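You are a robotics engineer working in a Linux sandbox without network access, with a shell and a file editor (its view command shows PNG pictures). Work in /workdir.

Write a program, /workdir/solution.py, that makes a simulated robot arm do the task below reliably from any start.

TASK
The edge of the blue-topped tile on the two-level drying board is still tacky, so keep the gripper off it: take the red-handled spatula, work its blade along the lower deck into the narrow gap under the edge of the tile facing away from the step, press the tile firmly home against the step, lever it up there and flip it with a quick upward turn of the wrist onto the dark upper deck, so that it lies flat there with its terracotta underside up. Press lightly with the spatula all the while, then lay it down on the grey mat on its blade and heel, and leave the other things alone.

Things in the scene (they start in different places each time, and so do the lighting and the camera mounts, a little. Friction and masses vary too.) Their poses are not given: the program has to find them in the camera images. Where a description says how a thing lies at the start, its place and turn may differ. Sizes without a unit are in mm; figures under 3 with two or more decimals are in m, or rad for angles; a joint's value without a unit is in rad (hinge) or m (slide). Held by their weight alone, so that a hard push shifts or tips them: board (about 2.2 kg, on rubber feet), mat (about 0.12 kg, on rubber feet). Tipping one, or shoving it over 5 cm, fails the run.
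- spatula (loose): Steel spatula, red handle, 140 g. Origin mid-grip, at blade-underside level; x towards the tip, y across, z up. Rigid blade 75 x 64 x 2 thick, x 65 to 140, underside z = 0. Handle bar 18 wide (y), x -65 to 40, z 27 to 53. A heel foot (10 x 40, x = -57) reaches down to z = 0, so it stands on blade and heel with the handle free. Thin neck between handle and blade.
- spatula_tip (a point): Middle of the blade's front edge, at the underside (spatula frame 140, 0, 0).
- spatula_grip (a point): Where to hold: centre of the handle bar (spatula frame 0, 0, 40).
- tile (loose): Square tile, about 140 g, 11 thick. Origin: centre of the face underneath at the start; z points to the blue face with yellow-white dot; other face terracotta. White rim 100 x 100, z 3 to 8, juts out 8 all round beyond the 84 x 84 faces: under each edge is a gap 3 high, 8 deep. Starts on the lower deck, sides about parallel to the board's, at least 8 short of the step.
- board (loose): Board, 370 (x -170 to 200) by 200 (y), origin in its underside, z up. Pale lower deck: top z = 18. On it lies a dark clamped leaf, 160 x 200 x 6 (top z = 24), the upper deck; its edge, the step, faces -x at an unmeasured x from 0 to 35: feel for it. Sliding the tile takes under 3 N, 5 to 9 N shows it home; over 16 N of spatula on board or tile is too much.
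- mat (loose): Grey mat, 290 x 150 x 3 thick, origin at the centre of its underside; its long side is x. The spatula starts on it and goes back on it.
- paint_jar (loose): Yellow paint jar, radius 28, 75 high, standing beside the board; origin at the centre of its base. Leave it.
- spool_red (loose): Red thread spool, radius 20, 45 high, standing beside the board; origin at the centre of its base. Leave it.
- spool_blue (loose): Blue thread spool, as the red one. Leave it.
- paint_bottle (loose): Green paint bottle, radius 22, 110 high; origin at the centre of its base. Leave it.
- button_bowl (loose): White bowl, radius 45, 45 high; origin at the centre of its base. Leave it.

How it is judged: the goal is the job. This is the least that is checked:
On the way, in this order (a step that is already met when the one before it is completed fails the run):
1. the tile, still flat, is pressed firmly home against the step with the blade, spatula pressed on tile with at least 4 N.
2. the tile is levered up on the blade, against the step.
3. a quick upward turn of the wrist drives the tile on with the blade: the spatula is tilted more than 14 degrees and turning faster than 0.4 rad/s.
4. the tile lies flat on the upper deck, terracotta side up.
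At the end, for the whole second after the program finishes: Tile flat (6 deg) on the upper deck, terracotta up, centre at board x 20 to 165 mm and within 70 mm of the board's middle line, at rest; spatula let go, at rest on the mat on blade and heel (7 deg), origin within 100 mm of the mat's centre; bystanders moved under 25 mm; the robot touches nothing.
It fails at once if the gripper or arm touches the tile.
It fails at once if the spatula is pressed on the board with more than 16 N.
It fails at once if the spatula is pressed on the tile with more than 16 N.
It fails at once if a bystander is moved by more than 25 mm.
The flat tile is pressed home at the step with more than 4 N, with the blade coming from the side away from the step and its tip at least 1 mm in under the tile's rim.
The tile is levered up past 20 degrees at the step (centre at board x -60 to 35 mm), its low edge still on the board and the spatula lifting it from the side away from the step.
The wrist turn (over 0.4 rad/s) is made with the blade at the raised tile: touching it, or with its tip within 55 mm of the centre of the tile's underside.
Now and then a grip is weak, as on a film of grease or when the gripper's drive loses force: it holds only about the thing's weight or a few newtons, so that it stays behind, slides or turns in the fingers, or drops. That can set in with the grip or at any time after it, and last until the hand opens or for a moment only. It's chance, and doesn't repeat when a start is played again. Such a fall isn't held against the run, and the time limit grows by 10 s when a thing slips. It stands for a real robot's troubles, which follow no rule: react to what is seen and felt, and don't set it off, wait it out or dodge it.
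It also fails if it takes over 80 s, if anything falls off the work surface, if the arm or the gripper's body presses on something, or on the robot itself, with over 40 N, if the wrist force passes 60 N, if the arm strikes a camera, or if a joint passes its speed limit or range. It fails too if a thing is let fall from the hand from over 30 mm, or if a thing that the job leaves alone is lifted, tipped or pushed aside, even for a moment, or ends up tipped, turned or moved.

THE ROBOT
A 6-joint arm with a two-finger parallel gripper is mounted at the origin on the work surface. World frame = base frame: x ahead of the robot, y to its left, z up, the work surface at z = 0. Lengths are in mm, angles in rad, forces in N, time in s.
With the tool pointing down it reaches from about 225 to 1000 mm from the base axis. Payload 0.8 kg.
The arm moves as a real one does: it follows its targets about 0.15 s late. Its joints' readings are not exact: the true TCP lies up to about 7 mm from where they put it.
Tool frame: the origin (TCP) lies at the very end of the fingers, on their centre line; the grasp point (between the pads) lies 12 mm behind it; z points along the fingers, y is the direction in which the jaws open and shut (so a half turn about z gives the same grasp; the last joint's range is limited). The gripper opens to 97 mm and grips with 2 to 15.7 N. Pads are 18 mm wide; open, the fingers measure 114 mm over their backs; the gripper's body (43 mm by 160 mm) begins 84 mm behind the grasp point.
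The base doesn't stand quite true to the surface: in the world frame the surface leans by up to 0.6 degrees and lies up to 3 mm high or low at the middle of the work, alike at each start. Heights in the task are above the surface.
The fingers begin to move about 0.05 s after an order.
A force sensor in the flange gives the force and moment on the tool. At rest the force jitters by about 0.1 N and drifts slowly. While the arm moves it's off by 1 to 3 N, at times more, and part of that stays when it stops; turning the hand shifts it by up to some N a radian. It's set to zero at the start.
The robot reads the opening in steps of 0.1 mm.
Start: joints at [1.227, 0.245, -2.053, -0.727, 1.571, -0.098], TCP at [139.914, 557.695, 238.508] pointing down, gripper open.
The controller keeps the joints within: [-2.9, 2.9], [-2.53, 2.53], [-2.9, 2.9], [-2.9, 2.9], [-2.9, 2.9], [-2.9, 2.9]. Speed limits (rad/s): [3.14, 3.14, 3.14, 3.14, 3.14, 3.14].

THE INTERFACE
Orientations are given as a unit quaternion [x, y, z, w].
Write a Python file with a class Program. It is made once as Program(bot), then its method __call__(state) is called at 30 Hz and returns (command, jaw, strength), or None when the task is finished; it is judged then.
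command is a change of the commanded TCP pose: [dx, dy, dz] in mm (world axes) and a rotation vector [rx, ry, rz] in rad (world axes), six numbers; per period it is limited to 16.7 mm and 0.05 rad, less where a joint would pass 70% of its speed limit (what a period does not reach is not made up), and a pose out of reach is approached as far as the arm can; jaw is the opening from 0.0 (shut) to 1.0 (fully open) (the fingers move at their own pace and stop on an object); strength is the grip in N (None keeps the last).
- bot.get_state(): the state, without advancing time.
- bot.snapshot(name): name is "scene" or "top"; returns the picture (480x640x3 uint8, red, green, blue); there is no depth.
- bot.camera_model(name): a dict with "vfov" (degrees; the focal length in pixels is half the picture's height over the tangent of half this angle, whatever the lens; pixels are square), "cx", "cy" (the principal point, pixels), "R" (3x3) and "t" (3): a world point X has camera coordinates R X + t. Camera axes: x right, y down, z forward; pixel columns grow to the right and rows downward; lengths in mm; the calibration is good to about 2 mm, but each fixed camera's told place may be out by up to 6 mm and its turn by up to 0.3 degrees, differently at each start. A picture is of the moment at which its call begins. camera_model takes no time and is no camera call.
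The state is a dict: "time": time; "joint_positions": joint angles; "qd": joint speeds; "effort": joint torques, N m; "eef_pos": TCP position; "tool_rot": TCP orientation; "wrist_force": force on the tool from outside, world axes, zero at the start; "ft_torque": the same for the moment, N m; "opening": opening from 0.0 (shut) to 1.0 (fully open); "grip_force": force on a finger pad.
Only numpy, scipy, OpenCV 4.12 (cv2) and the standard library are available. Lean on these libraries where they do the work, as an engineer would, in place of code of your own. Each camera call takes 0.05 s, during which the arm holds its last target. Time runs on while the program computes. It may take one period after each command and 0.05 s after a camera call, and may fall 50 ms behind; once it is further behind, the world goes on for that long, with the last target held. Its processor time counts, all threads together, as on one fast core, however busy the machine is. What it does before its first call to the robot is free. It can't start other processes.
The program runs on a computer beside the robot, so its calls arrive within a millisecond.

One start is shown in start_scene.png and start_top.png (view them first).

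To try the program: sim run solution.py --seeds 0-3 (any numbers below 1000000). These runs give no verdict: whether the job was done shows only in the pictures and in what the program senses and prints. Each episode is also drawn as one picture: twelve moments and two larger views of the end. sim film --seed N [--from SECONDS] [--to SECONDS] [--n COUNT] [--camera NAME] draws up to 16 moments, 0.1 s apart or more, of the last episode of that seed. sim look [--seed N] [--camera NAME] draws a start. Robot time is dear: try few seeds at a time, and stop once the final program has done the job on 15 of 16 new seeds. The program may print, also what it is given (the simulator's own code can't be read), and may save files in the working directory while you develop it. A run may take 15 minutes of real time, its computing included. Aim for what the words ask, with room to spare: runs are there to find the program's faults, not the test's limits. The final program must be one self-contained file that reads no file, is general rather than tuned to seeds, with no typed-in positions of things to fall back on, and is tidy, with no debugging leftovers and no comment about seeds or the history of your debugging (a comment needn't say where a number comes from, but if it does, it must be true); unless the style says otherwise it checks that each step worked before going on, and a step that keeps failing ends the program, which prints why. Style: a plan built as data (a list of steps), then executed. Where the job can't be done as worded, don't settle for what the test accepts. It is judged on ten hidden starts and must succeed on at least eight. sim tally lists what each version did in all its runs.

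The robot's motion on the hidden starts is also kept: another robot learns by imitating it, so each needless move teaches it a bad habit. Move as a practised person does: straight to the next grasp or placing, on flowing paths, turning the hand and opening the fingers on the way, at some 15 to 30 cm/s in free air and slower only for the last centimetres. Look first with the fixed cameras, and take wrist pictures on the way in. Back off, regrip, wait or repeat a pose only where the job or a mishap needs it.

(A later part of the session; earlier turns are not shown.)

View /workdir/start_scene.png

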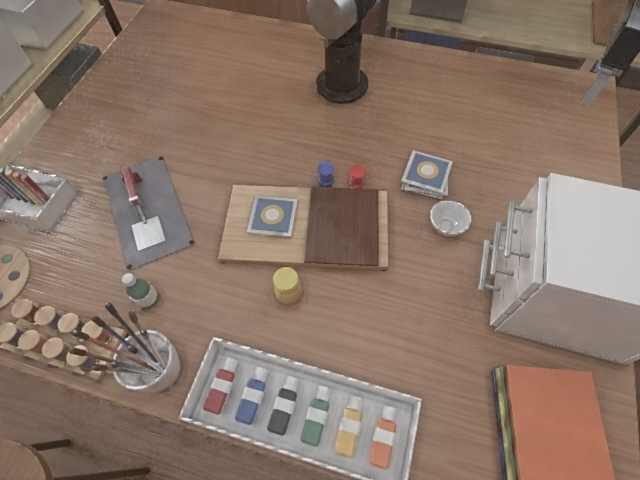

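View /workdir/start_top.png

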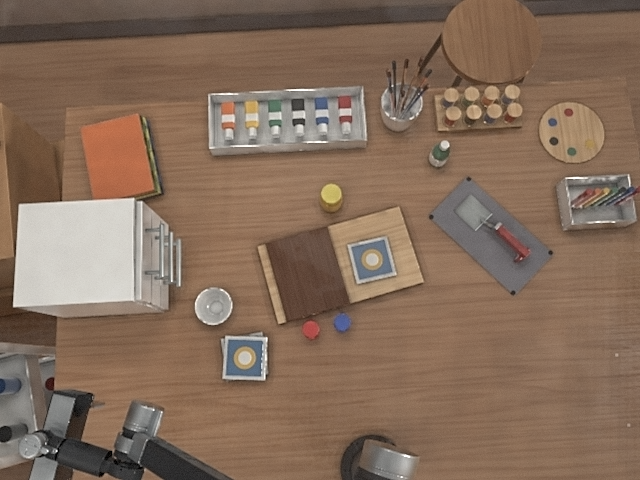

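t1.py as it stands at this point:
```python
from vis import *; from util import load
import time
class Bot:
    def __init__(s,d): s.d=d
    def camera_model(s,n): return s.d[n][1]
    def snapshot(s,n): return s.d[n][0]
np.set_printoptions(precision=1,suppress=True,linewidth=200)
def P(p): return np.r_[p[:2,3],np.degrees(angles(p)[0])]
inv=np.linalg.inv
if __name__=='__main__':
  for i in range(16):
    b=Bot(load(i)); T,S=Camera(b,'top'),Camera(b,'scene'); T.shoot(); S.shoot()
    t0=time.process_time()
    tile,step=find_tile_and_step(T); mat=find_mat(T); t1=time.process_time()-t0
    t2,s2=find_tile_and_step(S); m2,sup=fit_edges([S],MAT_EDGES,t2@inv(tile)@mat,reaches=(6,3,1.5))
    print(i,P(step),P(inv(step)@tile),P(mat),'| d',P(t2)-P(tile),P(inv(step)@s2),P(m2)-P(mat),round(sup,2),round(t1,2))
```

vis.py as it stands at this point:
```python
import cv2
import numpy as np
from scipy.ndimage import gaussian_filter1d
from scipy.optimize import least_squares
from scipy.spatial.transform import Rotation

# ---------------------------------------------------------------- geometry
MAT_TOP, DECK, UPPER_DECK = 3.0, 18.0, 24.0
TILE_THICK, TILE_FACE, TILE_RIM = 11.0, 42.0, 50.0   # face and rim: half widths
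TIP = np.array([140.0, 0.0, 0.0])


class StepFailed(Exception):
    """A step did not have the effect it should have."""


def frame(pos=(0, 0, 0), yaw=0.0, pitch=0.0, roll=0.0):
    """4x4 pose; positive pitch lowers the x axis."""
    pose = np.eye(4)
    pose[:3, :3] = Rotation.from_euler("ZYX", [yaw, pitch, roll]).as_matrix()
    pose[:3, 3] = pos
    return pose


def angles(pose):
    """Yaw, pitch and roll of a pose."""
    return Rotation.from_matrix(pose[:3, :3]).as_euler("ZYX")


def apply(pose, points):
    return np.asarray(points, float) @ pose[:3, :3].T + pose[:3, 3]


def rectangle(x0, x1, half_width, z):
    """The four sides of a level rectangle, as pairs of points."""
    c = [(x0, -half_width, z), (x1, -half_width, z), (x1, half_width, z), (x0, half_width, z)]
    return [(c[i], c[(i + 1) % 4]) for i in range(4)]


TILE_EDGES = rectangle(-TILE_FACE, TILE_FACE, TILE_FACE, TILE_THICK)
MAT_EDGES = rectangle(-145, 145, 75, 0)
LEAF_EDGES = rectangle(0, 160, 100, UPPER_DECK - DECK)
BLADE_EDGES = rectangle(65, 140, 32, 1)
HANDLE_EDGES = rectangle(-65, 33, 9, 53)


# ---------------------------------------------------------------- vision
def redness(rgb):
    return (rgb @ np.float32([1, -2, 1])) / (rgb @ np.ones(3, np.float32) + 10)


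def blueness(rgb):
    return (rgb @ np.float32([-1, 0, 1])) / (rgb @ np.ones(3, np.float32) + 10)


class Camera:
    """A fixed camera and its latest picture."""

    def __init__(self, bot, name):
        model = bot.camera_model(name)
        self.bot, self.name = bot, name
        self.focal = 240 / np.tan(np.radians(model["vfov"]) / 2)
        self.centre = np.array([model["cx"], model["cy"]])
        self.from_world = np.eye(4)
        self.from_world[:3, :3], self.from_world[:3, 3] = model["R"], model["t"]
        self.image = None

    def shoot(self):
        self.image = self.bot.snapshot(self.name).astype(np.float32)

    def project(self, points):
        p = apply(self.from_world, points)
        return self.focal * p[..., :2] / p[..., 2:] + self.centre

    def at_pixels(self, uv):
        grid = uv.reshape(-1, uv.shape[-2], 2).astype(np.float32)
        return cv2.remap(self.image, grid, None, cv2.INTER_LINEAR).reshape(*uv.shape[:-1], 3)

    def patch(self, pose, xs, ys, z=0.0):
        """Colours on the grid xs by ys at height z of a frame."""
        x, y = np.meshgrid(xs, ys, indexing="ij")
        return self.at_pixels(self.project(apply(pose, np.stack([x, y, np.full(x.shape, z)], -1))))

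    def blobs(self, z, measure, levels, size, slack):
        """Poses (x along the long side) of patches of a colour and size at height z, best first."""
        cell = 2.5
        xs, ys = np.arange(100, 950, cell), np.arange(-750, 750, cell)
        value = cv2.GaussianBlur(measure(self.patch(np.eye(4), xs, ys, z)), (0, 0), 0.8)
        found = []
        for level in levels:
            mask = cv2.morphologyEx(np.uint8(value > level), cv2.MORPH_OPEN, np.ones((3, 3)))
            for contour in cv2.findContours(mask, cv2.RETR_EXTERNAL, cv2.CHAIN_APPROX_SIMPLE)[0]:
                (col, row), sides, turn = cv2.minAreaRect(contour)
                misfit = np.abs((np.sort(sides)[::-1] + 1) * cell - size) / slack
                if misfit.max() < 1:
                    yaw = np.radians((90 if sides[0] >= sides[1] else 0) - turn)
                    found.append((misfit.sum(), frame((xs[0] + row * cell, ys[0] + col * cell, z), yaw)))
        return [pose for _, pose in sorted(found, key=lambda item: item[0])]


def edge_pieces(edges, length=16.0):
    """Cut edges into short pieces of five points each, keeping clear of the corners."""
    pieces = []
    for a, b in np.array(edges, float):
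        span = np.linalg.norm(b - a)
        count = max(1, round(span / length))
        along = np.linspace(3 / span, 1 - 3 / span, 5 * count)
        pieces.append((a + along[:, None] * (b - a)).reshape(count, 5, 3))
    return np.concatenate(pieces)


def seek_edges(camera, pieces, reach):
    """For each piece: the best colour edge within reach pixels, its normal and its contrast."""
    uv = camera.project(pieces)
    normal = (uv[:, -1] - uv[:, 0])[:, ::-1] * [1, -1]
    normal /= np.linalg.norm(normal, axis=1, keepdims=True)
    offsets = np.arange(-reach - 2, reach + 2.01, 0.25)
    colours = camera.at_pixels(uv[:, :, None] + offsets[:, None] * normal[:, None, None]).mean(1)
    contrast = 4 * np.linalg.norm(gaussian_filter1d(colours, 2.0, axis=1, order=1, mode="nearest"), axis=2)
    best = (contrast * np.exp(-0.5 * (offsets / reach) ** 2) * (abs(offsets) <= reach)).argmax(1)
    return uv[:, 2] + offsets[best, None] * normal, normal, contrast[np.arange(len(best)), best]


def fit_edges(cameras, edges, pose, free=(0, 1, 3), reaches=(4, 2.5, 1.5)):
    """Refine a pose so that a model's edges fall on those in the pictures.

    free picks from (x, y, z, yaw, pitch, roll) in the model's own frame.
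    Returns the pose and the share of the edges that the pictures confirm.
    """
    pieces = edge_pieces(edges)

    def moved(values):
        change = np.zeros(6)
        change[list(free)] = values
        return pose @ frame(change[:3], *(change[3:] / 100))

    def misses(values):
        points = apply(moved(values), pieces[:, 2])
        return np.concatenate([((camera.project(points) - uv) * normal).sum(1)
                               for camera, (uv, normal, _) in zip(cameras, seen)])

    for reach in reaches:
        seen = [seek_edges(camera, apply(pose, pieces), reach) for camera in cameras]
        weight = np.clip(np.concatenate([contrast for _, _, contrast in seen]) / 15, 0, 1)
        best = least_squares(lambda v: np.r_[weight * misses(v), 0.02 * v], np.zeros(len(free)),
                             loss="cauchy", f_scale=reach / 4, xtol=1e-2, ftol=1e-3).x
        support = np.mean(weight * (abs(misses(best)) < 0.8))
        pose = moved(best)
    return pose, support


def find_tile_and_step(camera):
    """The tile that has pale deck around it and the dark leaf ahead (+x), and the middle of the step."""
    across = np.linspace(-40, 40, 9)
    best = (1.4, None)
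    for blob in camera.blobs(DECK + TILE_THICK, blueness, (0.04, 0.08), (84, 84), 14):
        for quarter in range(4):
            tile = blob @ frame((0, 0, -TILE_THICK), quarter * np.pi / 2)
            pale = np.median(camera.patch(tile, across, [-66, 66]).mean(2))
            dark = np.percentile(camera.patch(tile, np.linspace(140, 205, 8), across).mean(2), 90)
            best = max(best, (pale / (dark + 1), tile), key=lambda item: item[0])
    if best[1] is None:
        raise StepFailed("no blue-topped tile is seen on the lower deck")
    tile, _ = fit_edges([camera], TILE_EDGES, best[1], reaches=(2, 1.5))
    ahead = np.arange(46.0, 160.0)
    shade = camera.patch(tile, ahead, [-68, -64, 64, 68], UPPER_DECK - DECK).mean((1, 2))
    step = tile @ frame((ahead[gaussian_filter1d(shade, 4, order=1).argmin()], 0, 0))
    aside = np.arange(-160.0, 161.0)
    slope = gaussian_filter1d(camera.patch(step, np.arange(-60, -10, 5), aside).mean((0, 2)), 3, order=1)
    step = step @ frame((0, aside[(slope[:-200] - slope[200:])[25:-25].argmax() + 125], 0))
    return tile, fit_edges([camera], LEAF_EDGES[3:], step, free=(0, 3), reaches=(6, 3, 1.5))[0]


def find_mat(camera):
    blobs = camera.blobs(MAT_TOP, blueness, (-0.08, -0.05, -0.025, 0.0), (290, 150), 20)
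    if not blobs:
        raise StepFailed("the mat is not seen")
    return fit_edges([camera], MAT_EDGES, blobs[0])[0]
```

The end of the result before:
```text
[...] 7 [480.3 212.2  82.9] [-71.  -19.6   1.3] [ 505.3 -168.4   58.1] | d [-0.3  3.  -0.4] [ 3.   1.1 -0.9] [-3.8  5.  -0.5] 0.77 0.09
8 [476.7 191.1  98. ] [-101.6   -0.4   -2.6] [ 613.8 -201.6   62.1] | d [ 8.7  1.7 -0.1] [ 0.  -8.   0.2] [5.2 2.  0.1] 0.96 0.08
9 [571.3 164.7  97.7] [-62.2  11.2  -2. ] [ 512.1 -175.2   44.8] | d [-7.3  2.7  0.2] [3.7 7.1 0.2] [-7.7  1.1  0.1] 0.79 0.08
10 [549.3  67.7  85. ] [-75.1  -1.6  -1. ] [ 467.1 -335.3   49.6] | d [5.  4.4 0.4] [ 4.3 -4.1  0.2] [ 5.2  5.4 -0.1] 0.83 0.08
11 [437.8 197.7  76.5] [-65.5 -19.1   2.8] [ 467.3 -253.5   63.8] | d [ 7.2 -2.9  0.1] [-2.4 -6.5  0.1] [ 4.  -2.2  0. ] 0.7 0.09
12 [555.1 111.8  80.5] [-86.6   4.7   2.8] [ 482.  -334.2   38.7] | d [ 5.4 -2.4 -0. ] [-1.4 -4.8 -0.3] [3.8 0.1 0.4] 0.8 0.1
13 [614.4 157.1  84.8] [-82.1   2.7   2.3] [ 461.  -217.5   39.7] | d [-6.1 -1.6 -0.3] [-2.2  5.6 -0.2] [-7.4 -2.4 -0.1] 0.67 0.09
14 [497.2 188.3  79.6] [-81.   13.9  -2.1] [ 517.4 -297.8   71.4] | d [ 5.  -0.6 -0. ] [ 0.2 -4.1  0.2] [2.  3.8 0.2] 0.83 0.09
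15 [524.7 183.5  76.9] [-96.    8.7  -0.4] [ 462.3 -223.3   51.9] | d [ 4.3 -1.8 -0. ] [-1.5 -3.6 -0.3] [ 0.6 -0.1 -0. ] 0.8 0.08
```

```bash
cd /workdir; python3 - <<'E'
s=open('vis.py').read()
s=s.replace('''LEAF_EDGES = rectangle(0, 160, 100, UPPER_DECK - DECK)
''','''BOARD_EDGES = rectangle(0, 160, 100, UPPER_DECK - DECK)[1::2] + rectangle(-165, 0, 100, 0)[::2]
''')
s=s.replace("fit_edges([camera], LEAF_EDGES[3:], step, free=(0, 3), reaches=(6, 3, 1.5))[0]","fit_edges([camera], BOARD_EDGES, step, reaches=(6, 3, 1.5))[0]")
s=s.replace('''    def at_pixels(''','''    def ground(self, uv, z):
        """Where the rays through these pixels meet height z."""
        to_world = np.linalg.inv(self.from_world)
        rays = np.c_[(uv - self.centre) / self.focal, np.ones(len(uv))] @ to_world[:3, :3].T
        return to_world[:3, 3] + rays * ((z - to_world[2, 3]) / rays[:, 2])[:, None]

    def at_pixels(''')
s+='''

def reconcile(cameras, landmarks):
    """Correct both camera poses, as little as their stated errors allow, until they agree."""
    told = [camera.from_world for camera in cameras]
    pixels = [camera.project(points) for camera, points in zip(cameras, landmarks)]

    def residuals(errors):
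        for camera, pose, error in zip(cameras, told, errors.reshape(2, 6)):
            camera.from_world = frame(3 * error[:3], *np.radians(0.15 * error[3:])) @ pose
        a, b = (camera.ground(uv, landmarks[0][:, 2]) for camera, uv in zip(cameras, pixels))
        return np.r_[(a - b)[:, :2].ravel() / 0.8, errors]

    residuals(least_squares(residuals, np.zeros(12), method="lm", xtol=1e-3, diff_step=None).x)


def find_spatula(cameras, floor):
    """The spatula standing on blade and heel at this height, and how well it fits."""
    fits = []
    for blob in cameras[0].blobs(floor + 45, redness, (0.09, 0.14), (100, 30), 22)[:3]:
        for turn in (0, np.pi):
            guess = blob @ frame(yaw=turn) @ frame((16, 0, -45))
            guess, _ = fit_edges(cameras, HANDLE_EDGES, guess, reaches=(4,))
            fits.append(fit_edges(cameras, HANDLE_EDGES + BLADE_EDGES, guess, reaches=(6, 3, 1.5)))
    return sorted(fits, key=lambda fit: -fit[1])
'''
open('vis.py','w').write(s)
E
cat > t2.py <<'E'
from t1 import *
def draw(c,items,ctr,r=60,k=4):
    u=c.project(ctr).astype(int); im=cv2.getRectSubPix(np.uint8(c.image),(2*r+1,2*r+1),(int(u[0]),int(u[1])))
    im=cv2.resize(im,None,fx=k,fy=k,interpolation=cv2.INTER_CUBIC)
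    for e,p in items:
        for a in e:
            q=((c.project(apply(p,a))-u+r+.5)*k-.5).round().astype(int); cv2.line(im,tuple(q[0]),tuple(q[1]),(0,255,0),1)
    return im[:,:,::-1]
def survey(b):
    T,S=Camera(b,'top'),Camera(b,'scene'); T.shoot(); S.shoot()
    tile,step=find_tile_and_step(T); mat=find_mat(T)
    t2,s2=find_tile_and_step(S); m2,sup=fit_edges([S],MAT_EDGES,frame(t2[:3,3]-tile[:3,3])@mat,reaches=(6,3,1.5))
    lm=lambda t,s,m: np.r_[apply(t,[(0,-20,11),(0,20,11)]),apply(s,[(0,0,6)]),apply(m,[(-100,0,0),(100,0,0)])]
    ds=P(inv(step)@s2)[2]
    reconcile([T,S],[lm(tile,step,mat),lm(t2,s2,m2)])
    sh=frame((t2[:3,3]-tile[:3,3])/2)
    tile=fit_edges([T,S],TILE_EDGES,sh@tile,reaches=(2,1.5))[0]; step=fit_edges([T,S],BOARD_EDGES,sh@step)[0];mat=fit_edges([T,S],MAT_EDGES,sh@mat)[0]
    return T,S,tile,step,mat,find_spatula([T,S],3),ds
if __name__=='__main__':
  ims=[]
  for i in range(16):
    t0=time.process_time()
    T,S,tile,step,mat,f,ds=survey(Bot(load(i)))
    print(i,round(ds,2),[(P(inv(mat)@p),round(float(s),2)) for p,s in f],round(time.process_time()-t0,2))
    ims+=[draw(c,[(HANDLE_EDGES+BLADE_EDGES,f[0][0])],apply(f[0][0],(35,0,25)),47) for c in (T,S)]
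  cv2.imwrite('pics/o.png',np.vstack([np.hstack(ims[i:i+5]) for i in range(0,20,5)]))
E
OMP_NUM_THREADS=1 python3 t2.py
```

View /workdir/pics/o.png

```text
0 -0.03 [(array([-39.8,   7.4,   4.7]), 0.9), (array([-39.7,   7.4,   4.7]), 0.89), (array([ -77.7,    4.7, -176.4]), 0.46), (array([ -77. ,    4. , -174.9]), 0.45)] 0.31
1 0.02 [(array([-20.1,  -6.8,  -4.6]), 0.92), (array([-18.8,   5.7, -11.4]), 0.54), (array([-50.3,  -4.6, 176.3]), 0.44), (array([-46.2,  13. , 175.8]), 0.29)] 0.31
2 0.08 [(array([-23.8,  -1.7,   6.7]), 0.92), (array([-23.8,  -1.7,   6.7]), 0.92), (array([ -55.8,   -5.6, -172.8]), 0.43), (array([ -55.9,   -6.4, -171.8]), 0.43)] 0.29
3 0.14 [(array([-26.8,   7.3,  -3.2]), 0.9), (array([-26.7,   7.1,  -3.3]), 0.86), (array([-50.5,   8.8, 176.8]), 0.43), (array([-50.1,   8.8, 176.9]), 0.43)] 0.28
4 0.5 [(array([-15.9,   2.4,  -3.1]), 0.92), (array([-15.9,   2.3,  -3.1]), 0.92), (array([-40.7,   4. , 175.7]), 0.47), (array([-46.9,   4.7, 175. ]), 0.43)] 0.29
5 0.26 [(array([-39.7, -10.1,  -4.6]), 0.75), (array([-39.8, -10.1,  -4.6]), 0.75), (array([-78.1,  -7.4, 178.4]), 0.52), (array([-313.5, -338.2,   49.8]), 0.48), (array([-78. ,  -7.2, 177.7]), 0.47), (array([-337.4, -360.5, -136.9]), 0.23)] 0.32
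6 0.16 [(array([-14. ,  12.7,  -6.5]), 0.66), (array([-14. ,  12.7,  -6.5]), 0.66), (array([-47.1,  18.5, 170.1]), 0.42), (array([-47.2,  18.6, 170. ]), 0.39)] 0.23
7 -0.67 [(array([-28.2,   0.2,   6.9]), 0.87), (array([-28.2,   0.2,   6.8]), 0.85), (array([ -56. ,   -3.3, -172.4]), 0.43), (array([ -55.6,   -3.6, -171.1]), 0.41)] 0.22
8 -0.17 [(array([-35.9,   9.1,  -3.2]), 0.96), (array([-35.9,   9.1,  -3.3]), 0.94), (array([-78.5,  12.8, 174.5]), 0.44), (array([-78.2,  12.6, 174.7]), 0.44)] 0.22
9 0.16 [(array([-20.1,   7. ,  -3.7]), 0.83), (array([-19.8,   7. ,  -3.7]), 0.83), (array([-45.5,   8.8, 175.2]), 0.51), (array([-44.7,   8.5, 175.5]), 0.49)] 0.21
10 0.12 [(array([-14.4,   9.4,   3.9]), 0.89), (array([-14.4,   9.4,   3.9]), 0.88), (array([ -38.1,    8. , -176.1]), 0.45), (array([ -38.1,    7.9, -176. ]), 0.45)] 0.28
11 -0.11 [(array([-33.5, -11. ,   2.1]), 0.94), (array([-33.4, -11.1,   2.2]), 0.91), (array([ -63.4,  -12. , -177.8]), 0.5), (array([ -62.1,  -12. , -177.5]), 0.49)] 0.29
12 -0.44 [(array([-37.1,  -1.1,  -0.9]), 0.9), (array([-36.3,  12.8,  -7.4]), 0.6), (array([-77.6,  16.1, 177.6]), 0.41), (array([-69.1,  -0.5, 179.6]), 0.4), (array([-109.2, -319.3,   82. ]), 0.36), (array([-115.9, -350.7, -112.2]), 0.31)] 0.32
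13 -0.07 [(array([-32.6,   9.3,   3.8]), 0.88), (array([-32.7,   9.3,   3.7]), 0.86), (array([ -65. ,    6.8, -175. ]), 0.44), (array([ -65.4,    7.8, -176.7]), 0.37)] 0.28
14 0.07 [(array([-22.4,  -3.3,   2.6]), 0.88), (array([-22.6,  -3.3,   2.5]), 0.87), (array([ -47.8,   -5.2, -175.9]), 0.46), (array([ -46.1,   -4.9, -176. ]), 0.46)] 0.25
15 -0.32 [(array([-19.2, -13.6,  -1.4]), 0.97), (array([-19.2, -13.6,  -1.3]), 0.95), (array([-44.3, -12.8, 177.9]), 0.48), (array([-43.9, -13. , 177.8]), 0.43)] 0.21
```

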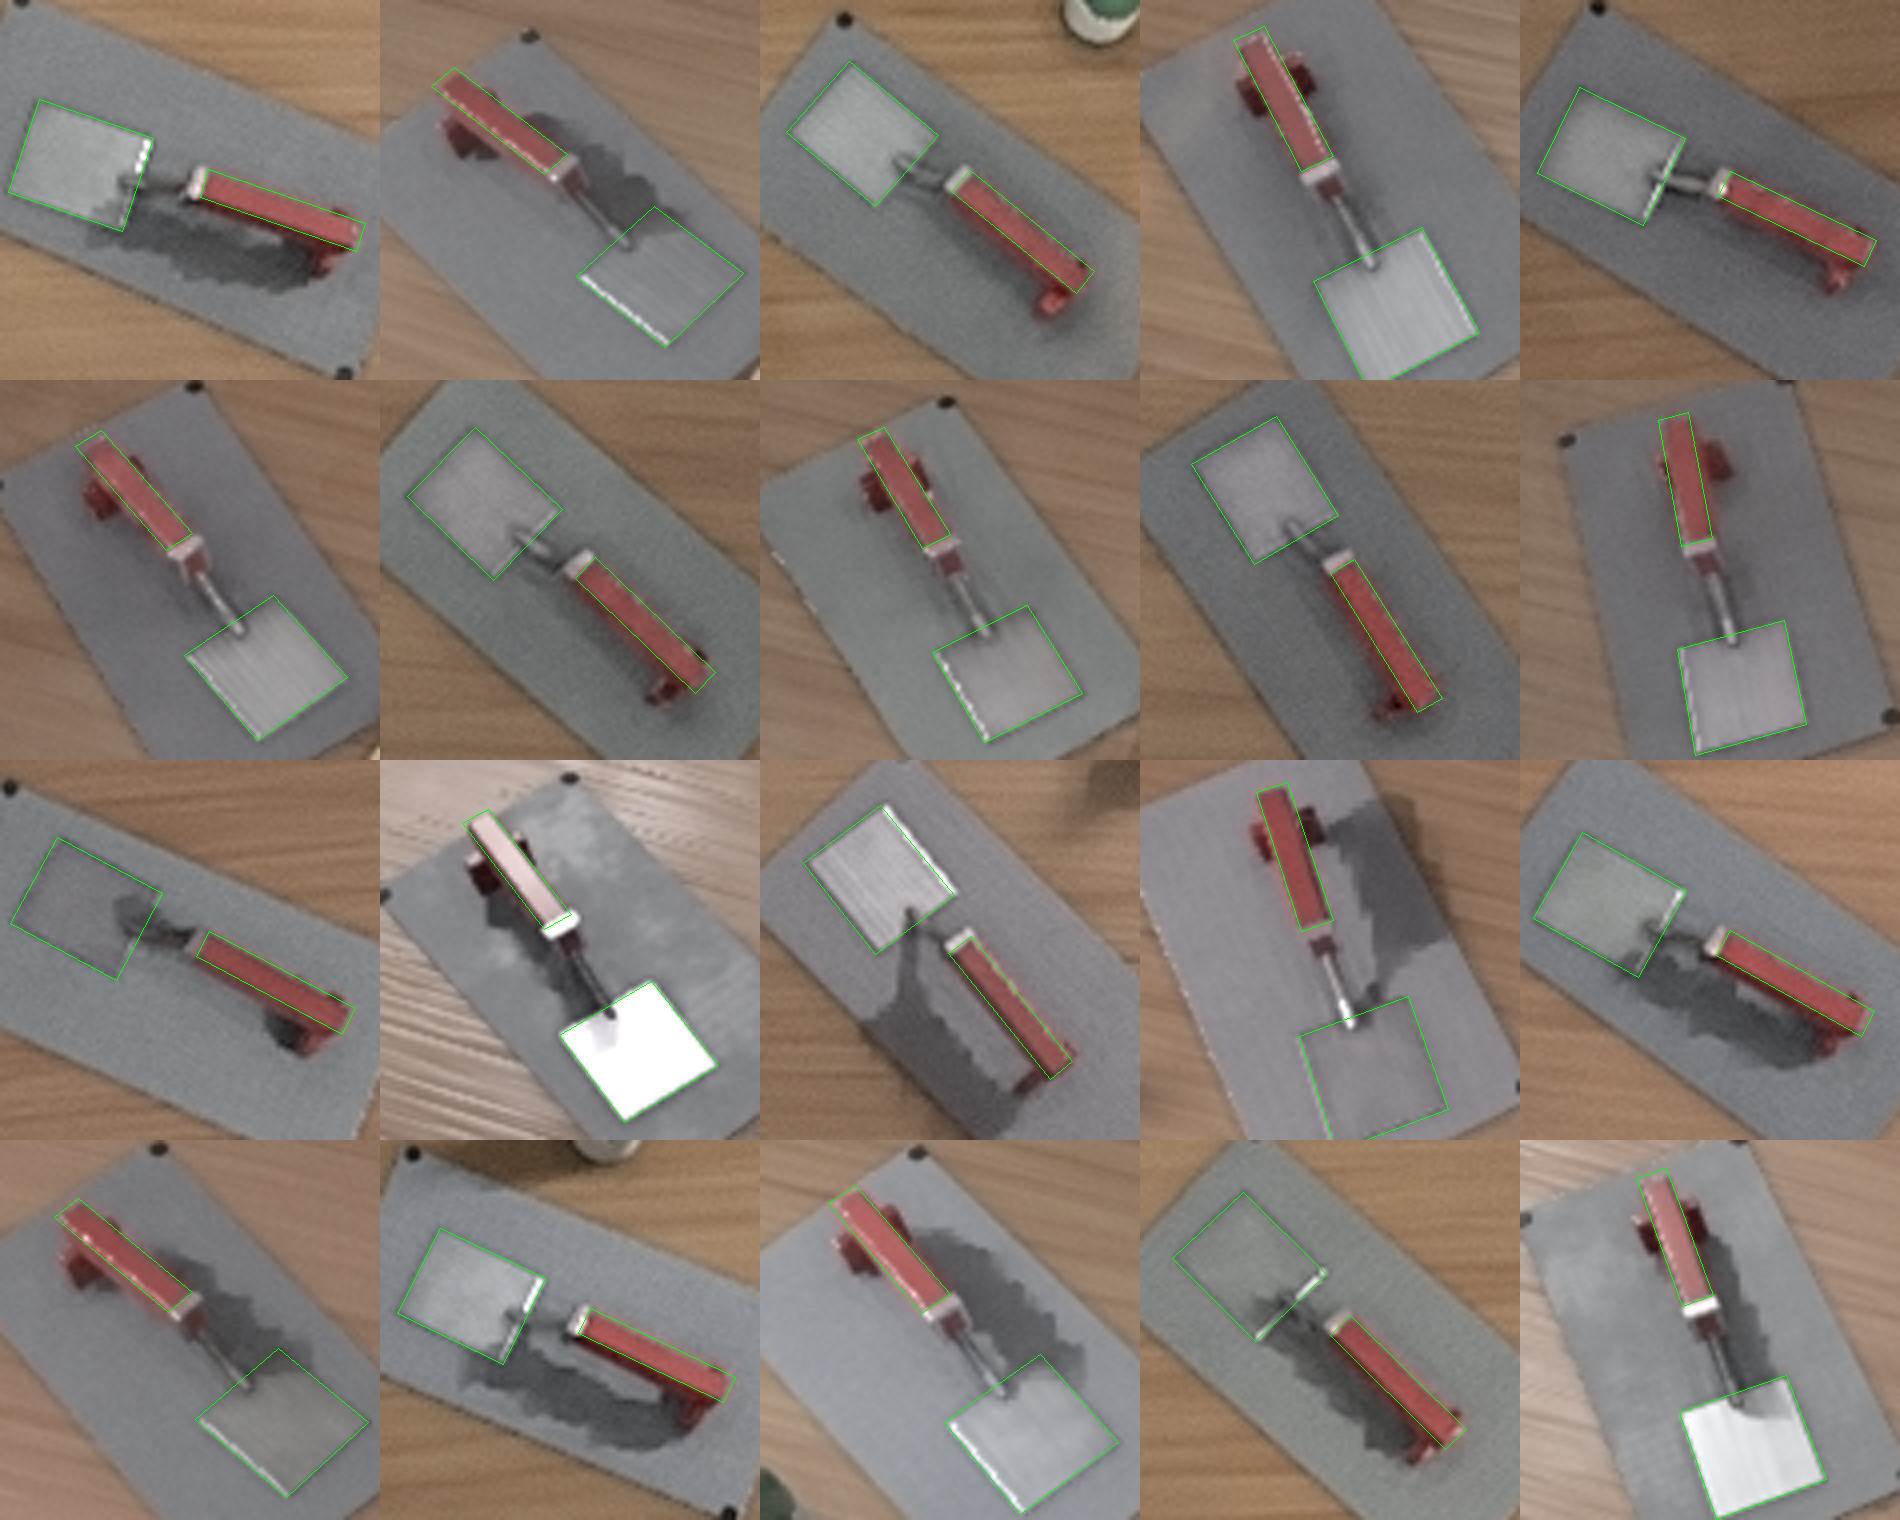

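```bash
cd /workdir; sed -i 's/rectangle(-65, 33, 9, 53)/rectangle(-65, 31, 9, 53)/' vis.py
cat > e1_body.py <<'E'

import pickle
from scipy.interpolate import BSpline
from scipy.spatial.transform import Slerp
inv=np.linalg.inv
def survey(b):
    T,S=Camera(b,'top'),Camera(b,'scene'); T.shoot(); S.shoot()
    tile,step=find_tile_and_step(T); mat=find_mat(T)
    t2,s2=find_tile_and_step(S); m2,sup=fit_edges([S],MAT_EDGES,frame(t2[:3,3]-tile[:3,3])@mat,reaches=(6,3,1.5))
    lm=lambda t,s,m: np.r_[apply(t,[(0,-20,11),(0,20,11)]),apply(s,[(0,0,6)]),apply(m,[(-100,0,0),(100,0,0)])]
    reconcile([T,S],[lm(tile,step,mat),lm(t2,s2,m2)])
    sh=frame((t2[:3,3]-tile[:3,3])/2)
    tile=fit_edges([T,S],TILE_EDGES,sh@tile,reaches=(2,1.5))[0]; step=fit_edges([T,S],BOARD_EDGES,sh@step)[0];mat=fit_edges([T,S],MAT_EDGES,sh@mat)[0]
    return T,S,tile,step,mat,find_spatula([T,S],3)[0][0]
class Program:
    def __init__(s,bot):
        s.bot=bot; s.g=s.run(); s.cmd=None; s.log=[]; s.pics=[]; s.jaw=1.; s.tag=''; s.info={}
    def __call__(s,st):
        s.st=st; s.pose=np.eye(4); s.pose[:3,:3]=Rotation.from_quat(st['tool_rot']).as_matrix(); s.pose[:3,3]=st['eef_pos']
        if s.cmd is None: s.cmd=s.pose.copy()
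        s.log.append(dict(st,cmd=s.cmd,pose=s.pose,tag=s.tag))
        t=next(s.g,None)
        if t is None:
            pickle.dump((s.log,s.pics,s.info),open('/workdir/data/log.pkl','wb')); return None
        c=np.r_[t[:3,3]-s.cmd[:3,3],Rotation.from_matrix(t[:3,:3]@s.cmd[:3,:3].T).as_rotvec()]; s.cmd=t
        return c,s.jaw,15.7
    def shoot(s):
        for c in s.cams: c.shoot()
        s.pics.append((s.tag,s.pose,[(np.uint8(c.image),c.from_world) for c in s.cams]))
    def hold(s,t):
        for _ in range(round(t*30)): yield s.cmd
    def move(s,goal,via=(),T=1):
        p=np.array([s.cmd[:3,3],*via,goal[:3,3]]); k=len(p)-1
        b=BSpline([0]*(k+1)+[1]*(k+1),p,k); sl=Slerp([0,1],Rotation.from_matrix([s.cmd[:3,:3],goal[:3,:3]]))
        for u in np.linspace(0,1,round(T*30)+1)[1:]:
            u=u*u*(3-2*u); q=frame(b(u)); q[:3,:3]=sl(min(1,u/.85)).as_matrix(); yield q
    def F(s): return np.mean([l['wrist_force'] for l in s.log[-5:]],0)
    def run(s):
        T,S,tile,step,mat,sp=survey(s.bot); s.cams=[T,S]
        G=frame((5,0,28),roll=np.pi); s.info=dict(tile=tile,step=step,mat=mat,sp=sp,G=G)
        g=sp@G; s.jaw=.55; s.tag='reach'
        yield from s.move(g,[g[:3,3]+[0,0,170],g[:3,3]+[0,0,60]],4)
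        yield from s.hold(.3); s.shoot(); s.tag='close'; s.jaw=0
        yield from s.hold(1); s.shoot(); s.tag='lift'
        yield from s.move(frame((0,0,30))@g,T=.7); yield from s.hold(.6); s.shoot()
        t=(inv(step)@tile)[:3,3]
        at=lambda x,z,p: step@frame((x,t[1],z),pitch=np.radians(p))@frame(-TIP)@G
        x=t[0]-65; s.tag='carry'
        yield from s.move(at(x,12,5),[at(x,50,5)[:3,3]],1.3); yield from s.hold(.7); s.shoot()
        f0=s.F(); z=12; s.tag='down'
        while z>-8 and (s.st['wrist_force']-f0)[2]<2.: z-=.25; yield at(x,z,5)
        s.tag='rest'; yield from s.hold(.7); s.shoot(); s.tag='push'
        while x<-80 and -(s.st['wrist_force']-f0)@step[:3,0]<5: x+=.4; yield at(x,z,5)
        s.tag='home'; yield from s.hold(.7); s.shoot()
E
cat vis.py e1_body.py > e1.py; sim run e1.py --seeds 0-0
cat > pl.py <<'E'
import pickle,sys,numpy as np,cv2
from vis import *
inv=np.linalg.inv
def plot(series,t,tags,fn):
    W,H=1800,190; out=[]
    for name,y in series:
        y=np.array(y,float).reshape(len(t),-1); im=np.full((H,W,3),255,np.uint8); lo,hi=np.nanmin(y),np.nanmax(y)+1e-6
        X=60+(t-t[0])/(t[-1]-t[0])*(W-70); Y=lambda v:H-12-(v-lo)/(hi-lo)*(H-24)
        for v in np.linspace(lo,hi,5): cv2.line(im,(60,int(Y(v))),(W,int(Y(v))),(225,)*3); cv2.putText(im,'%.2f'%v,(0,int(Y(v))+4),0,.4,(0,0,0))
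        for k in range(int(t[0])+1,int(t[-1])+1): x=int(np.interp(k,t,X)); cv2.putText(im,str(k),(x,H-2),0,.4,(0,0,0)); cv2.line(im,(x,0),(x,H),(235,)*3)
        for i in range(1,len(t)):
            if tags[i]!=tags[i-1]: cv2.line(im,(int(X[i]),0),(int(X[i]),H),(150,)*3); cv2.putText(im,tags[i][:12],(int(X[i]),24),0,.4,(90,0,90))
        for k in range(y.shape[1]): cv2.polylines(im,[np.int32(np.c_[X,Y(y[:,k])])],False,[(0,0,220),(0,150,0),(220,0,0),(0,0,0)][k],1,cv2.LINE_AA)
        cv2.putText(im,name,(70,12),0,.5,(0,0,0)); out.append(im)
    cv2.imwrite(fn,np.vstack(out))
if __name__=='__main__':
    log,pics,info=pickle.load(open(sys.argv[1],'rb')); a,b=map(float,sys.argv[2:4])
    log=[l for l in log if a<=l['time']<=b]; t=np.array([l['time'] for l in log]); S=info['step']; R=S[:3,:3]
    tip=lambda k: np.array([apply(inv(S)@l[k]@inv(info['G']),TIP) for l in log])
    c,p=tip('cmd'),tip('pose')
    plot([('F',[l['wrist_force']@R for l in log]),('M Nmm',[1000*l['ft_torque']@R for l in log]),('tip x',np.c_[c[:,0],p[:,0]]),('tip z',np.c_[c[:,2],p[:,2]]),('err',np.clip(p-c,-4,4)),
      ('ypr',[np.degrees(angles(inv(S)@l['pose']@inv(info['G']))) for l in log]),('grip',[l['grip_force'] for l in log]),('open',[min(25,l['opening']*97) for l in log])],t,[l['tag'] for l in log],'pics/p.png')
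    rows=[]
    for k,(f,cx) in enumerate(((583,(325,245)),(425,(324,236)))):
        r=[]
        for tag,pose,ims in pics[-8:]:
            q=apply(ims[k][1],apply(pose,(70,0,0))); u=f*q[:2]/q[2]+cx
            im=cv2.resize(cv2.getRectSubPix(ims[k][0],(160,160),tuple(map(float,u))),None,fx=3,fy=3,interpolation=cv2.INTER_CUBIC)[:,:,::-1].copy(); cv2.putText(im,tag,(5,20),0,.7,(0,255,255),2); r.append(im)
        while len(r)%4: r.append(r[0]*0)
        rows+=[np.hstack(r[i:i+4]) for i in range(0,len(r),4)]
    cv2.imwrite('pics/q.png',np.vstack(rows))
E
python3 pl.py data/log.pkl 0 99
```

View /workdir/pics/p.png

View /workdir/pics/q.png

```text
seed 0: ran (19.87 s, 0.2 s of it while the program computed)
  peaks (forces smoothed over 0.04 s; joint_speed as a share of its limit): {'wrist_N': 8.58, 'joint_speed': 0.44}
seed 0 drawn, picture: /workdir/pics/film_17_0.png
1 run
```

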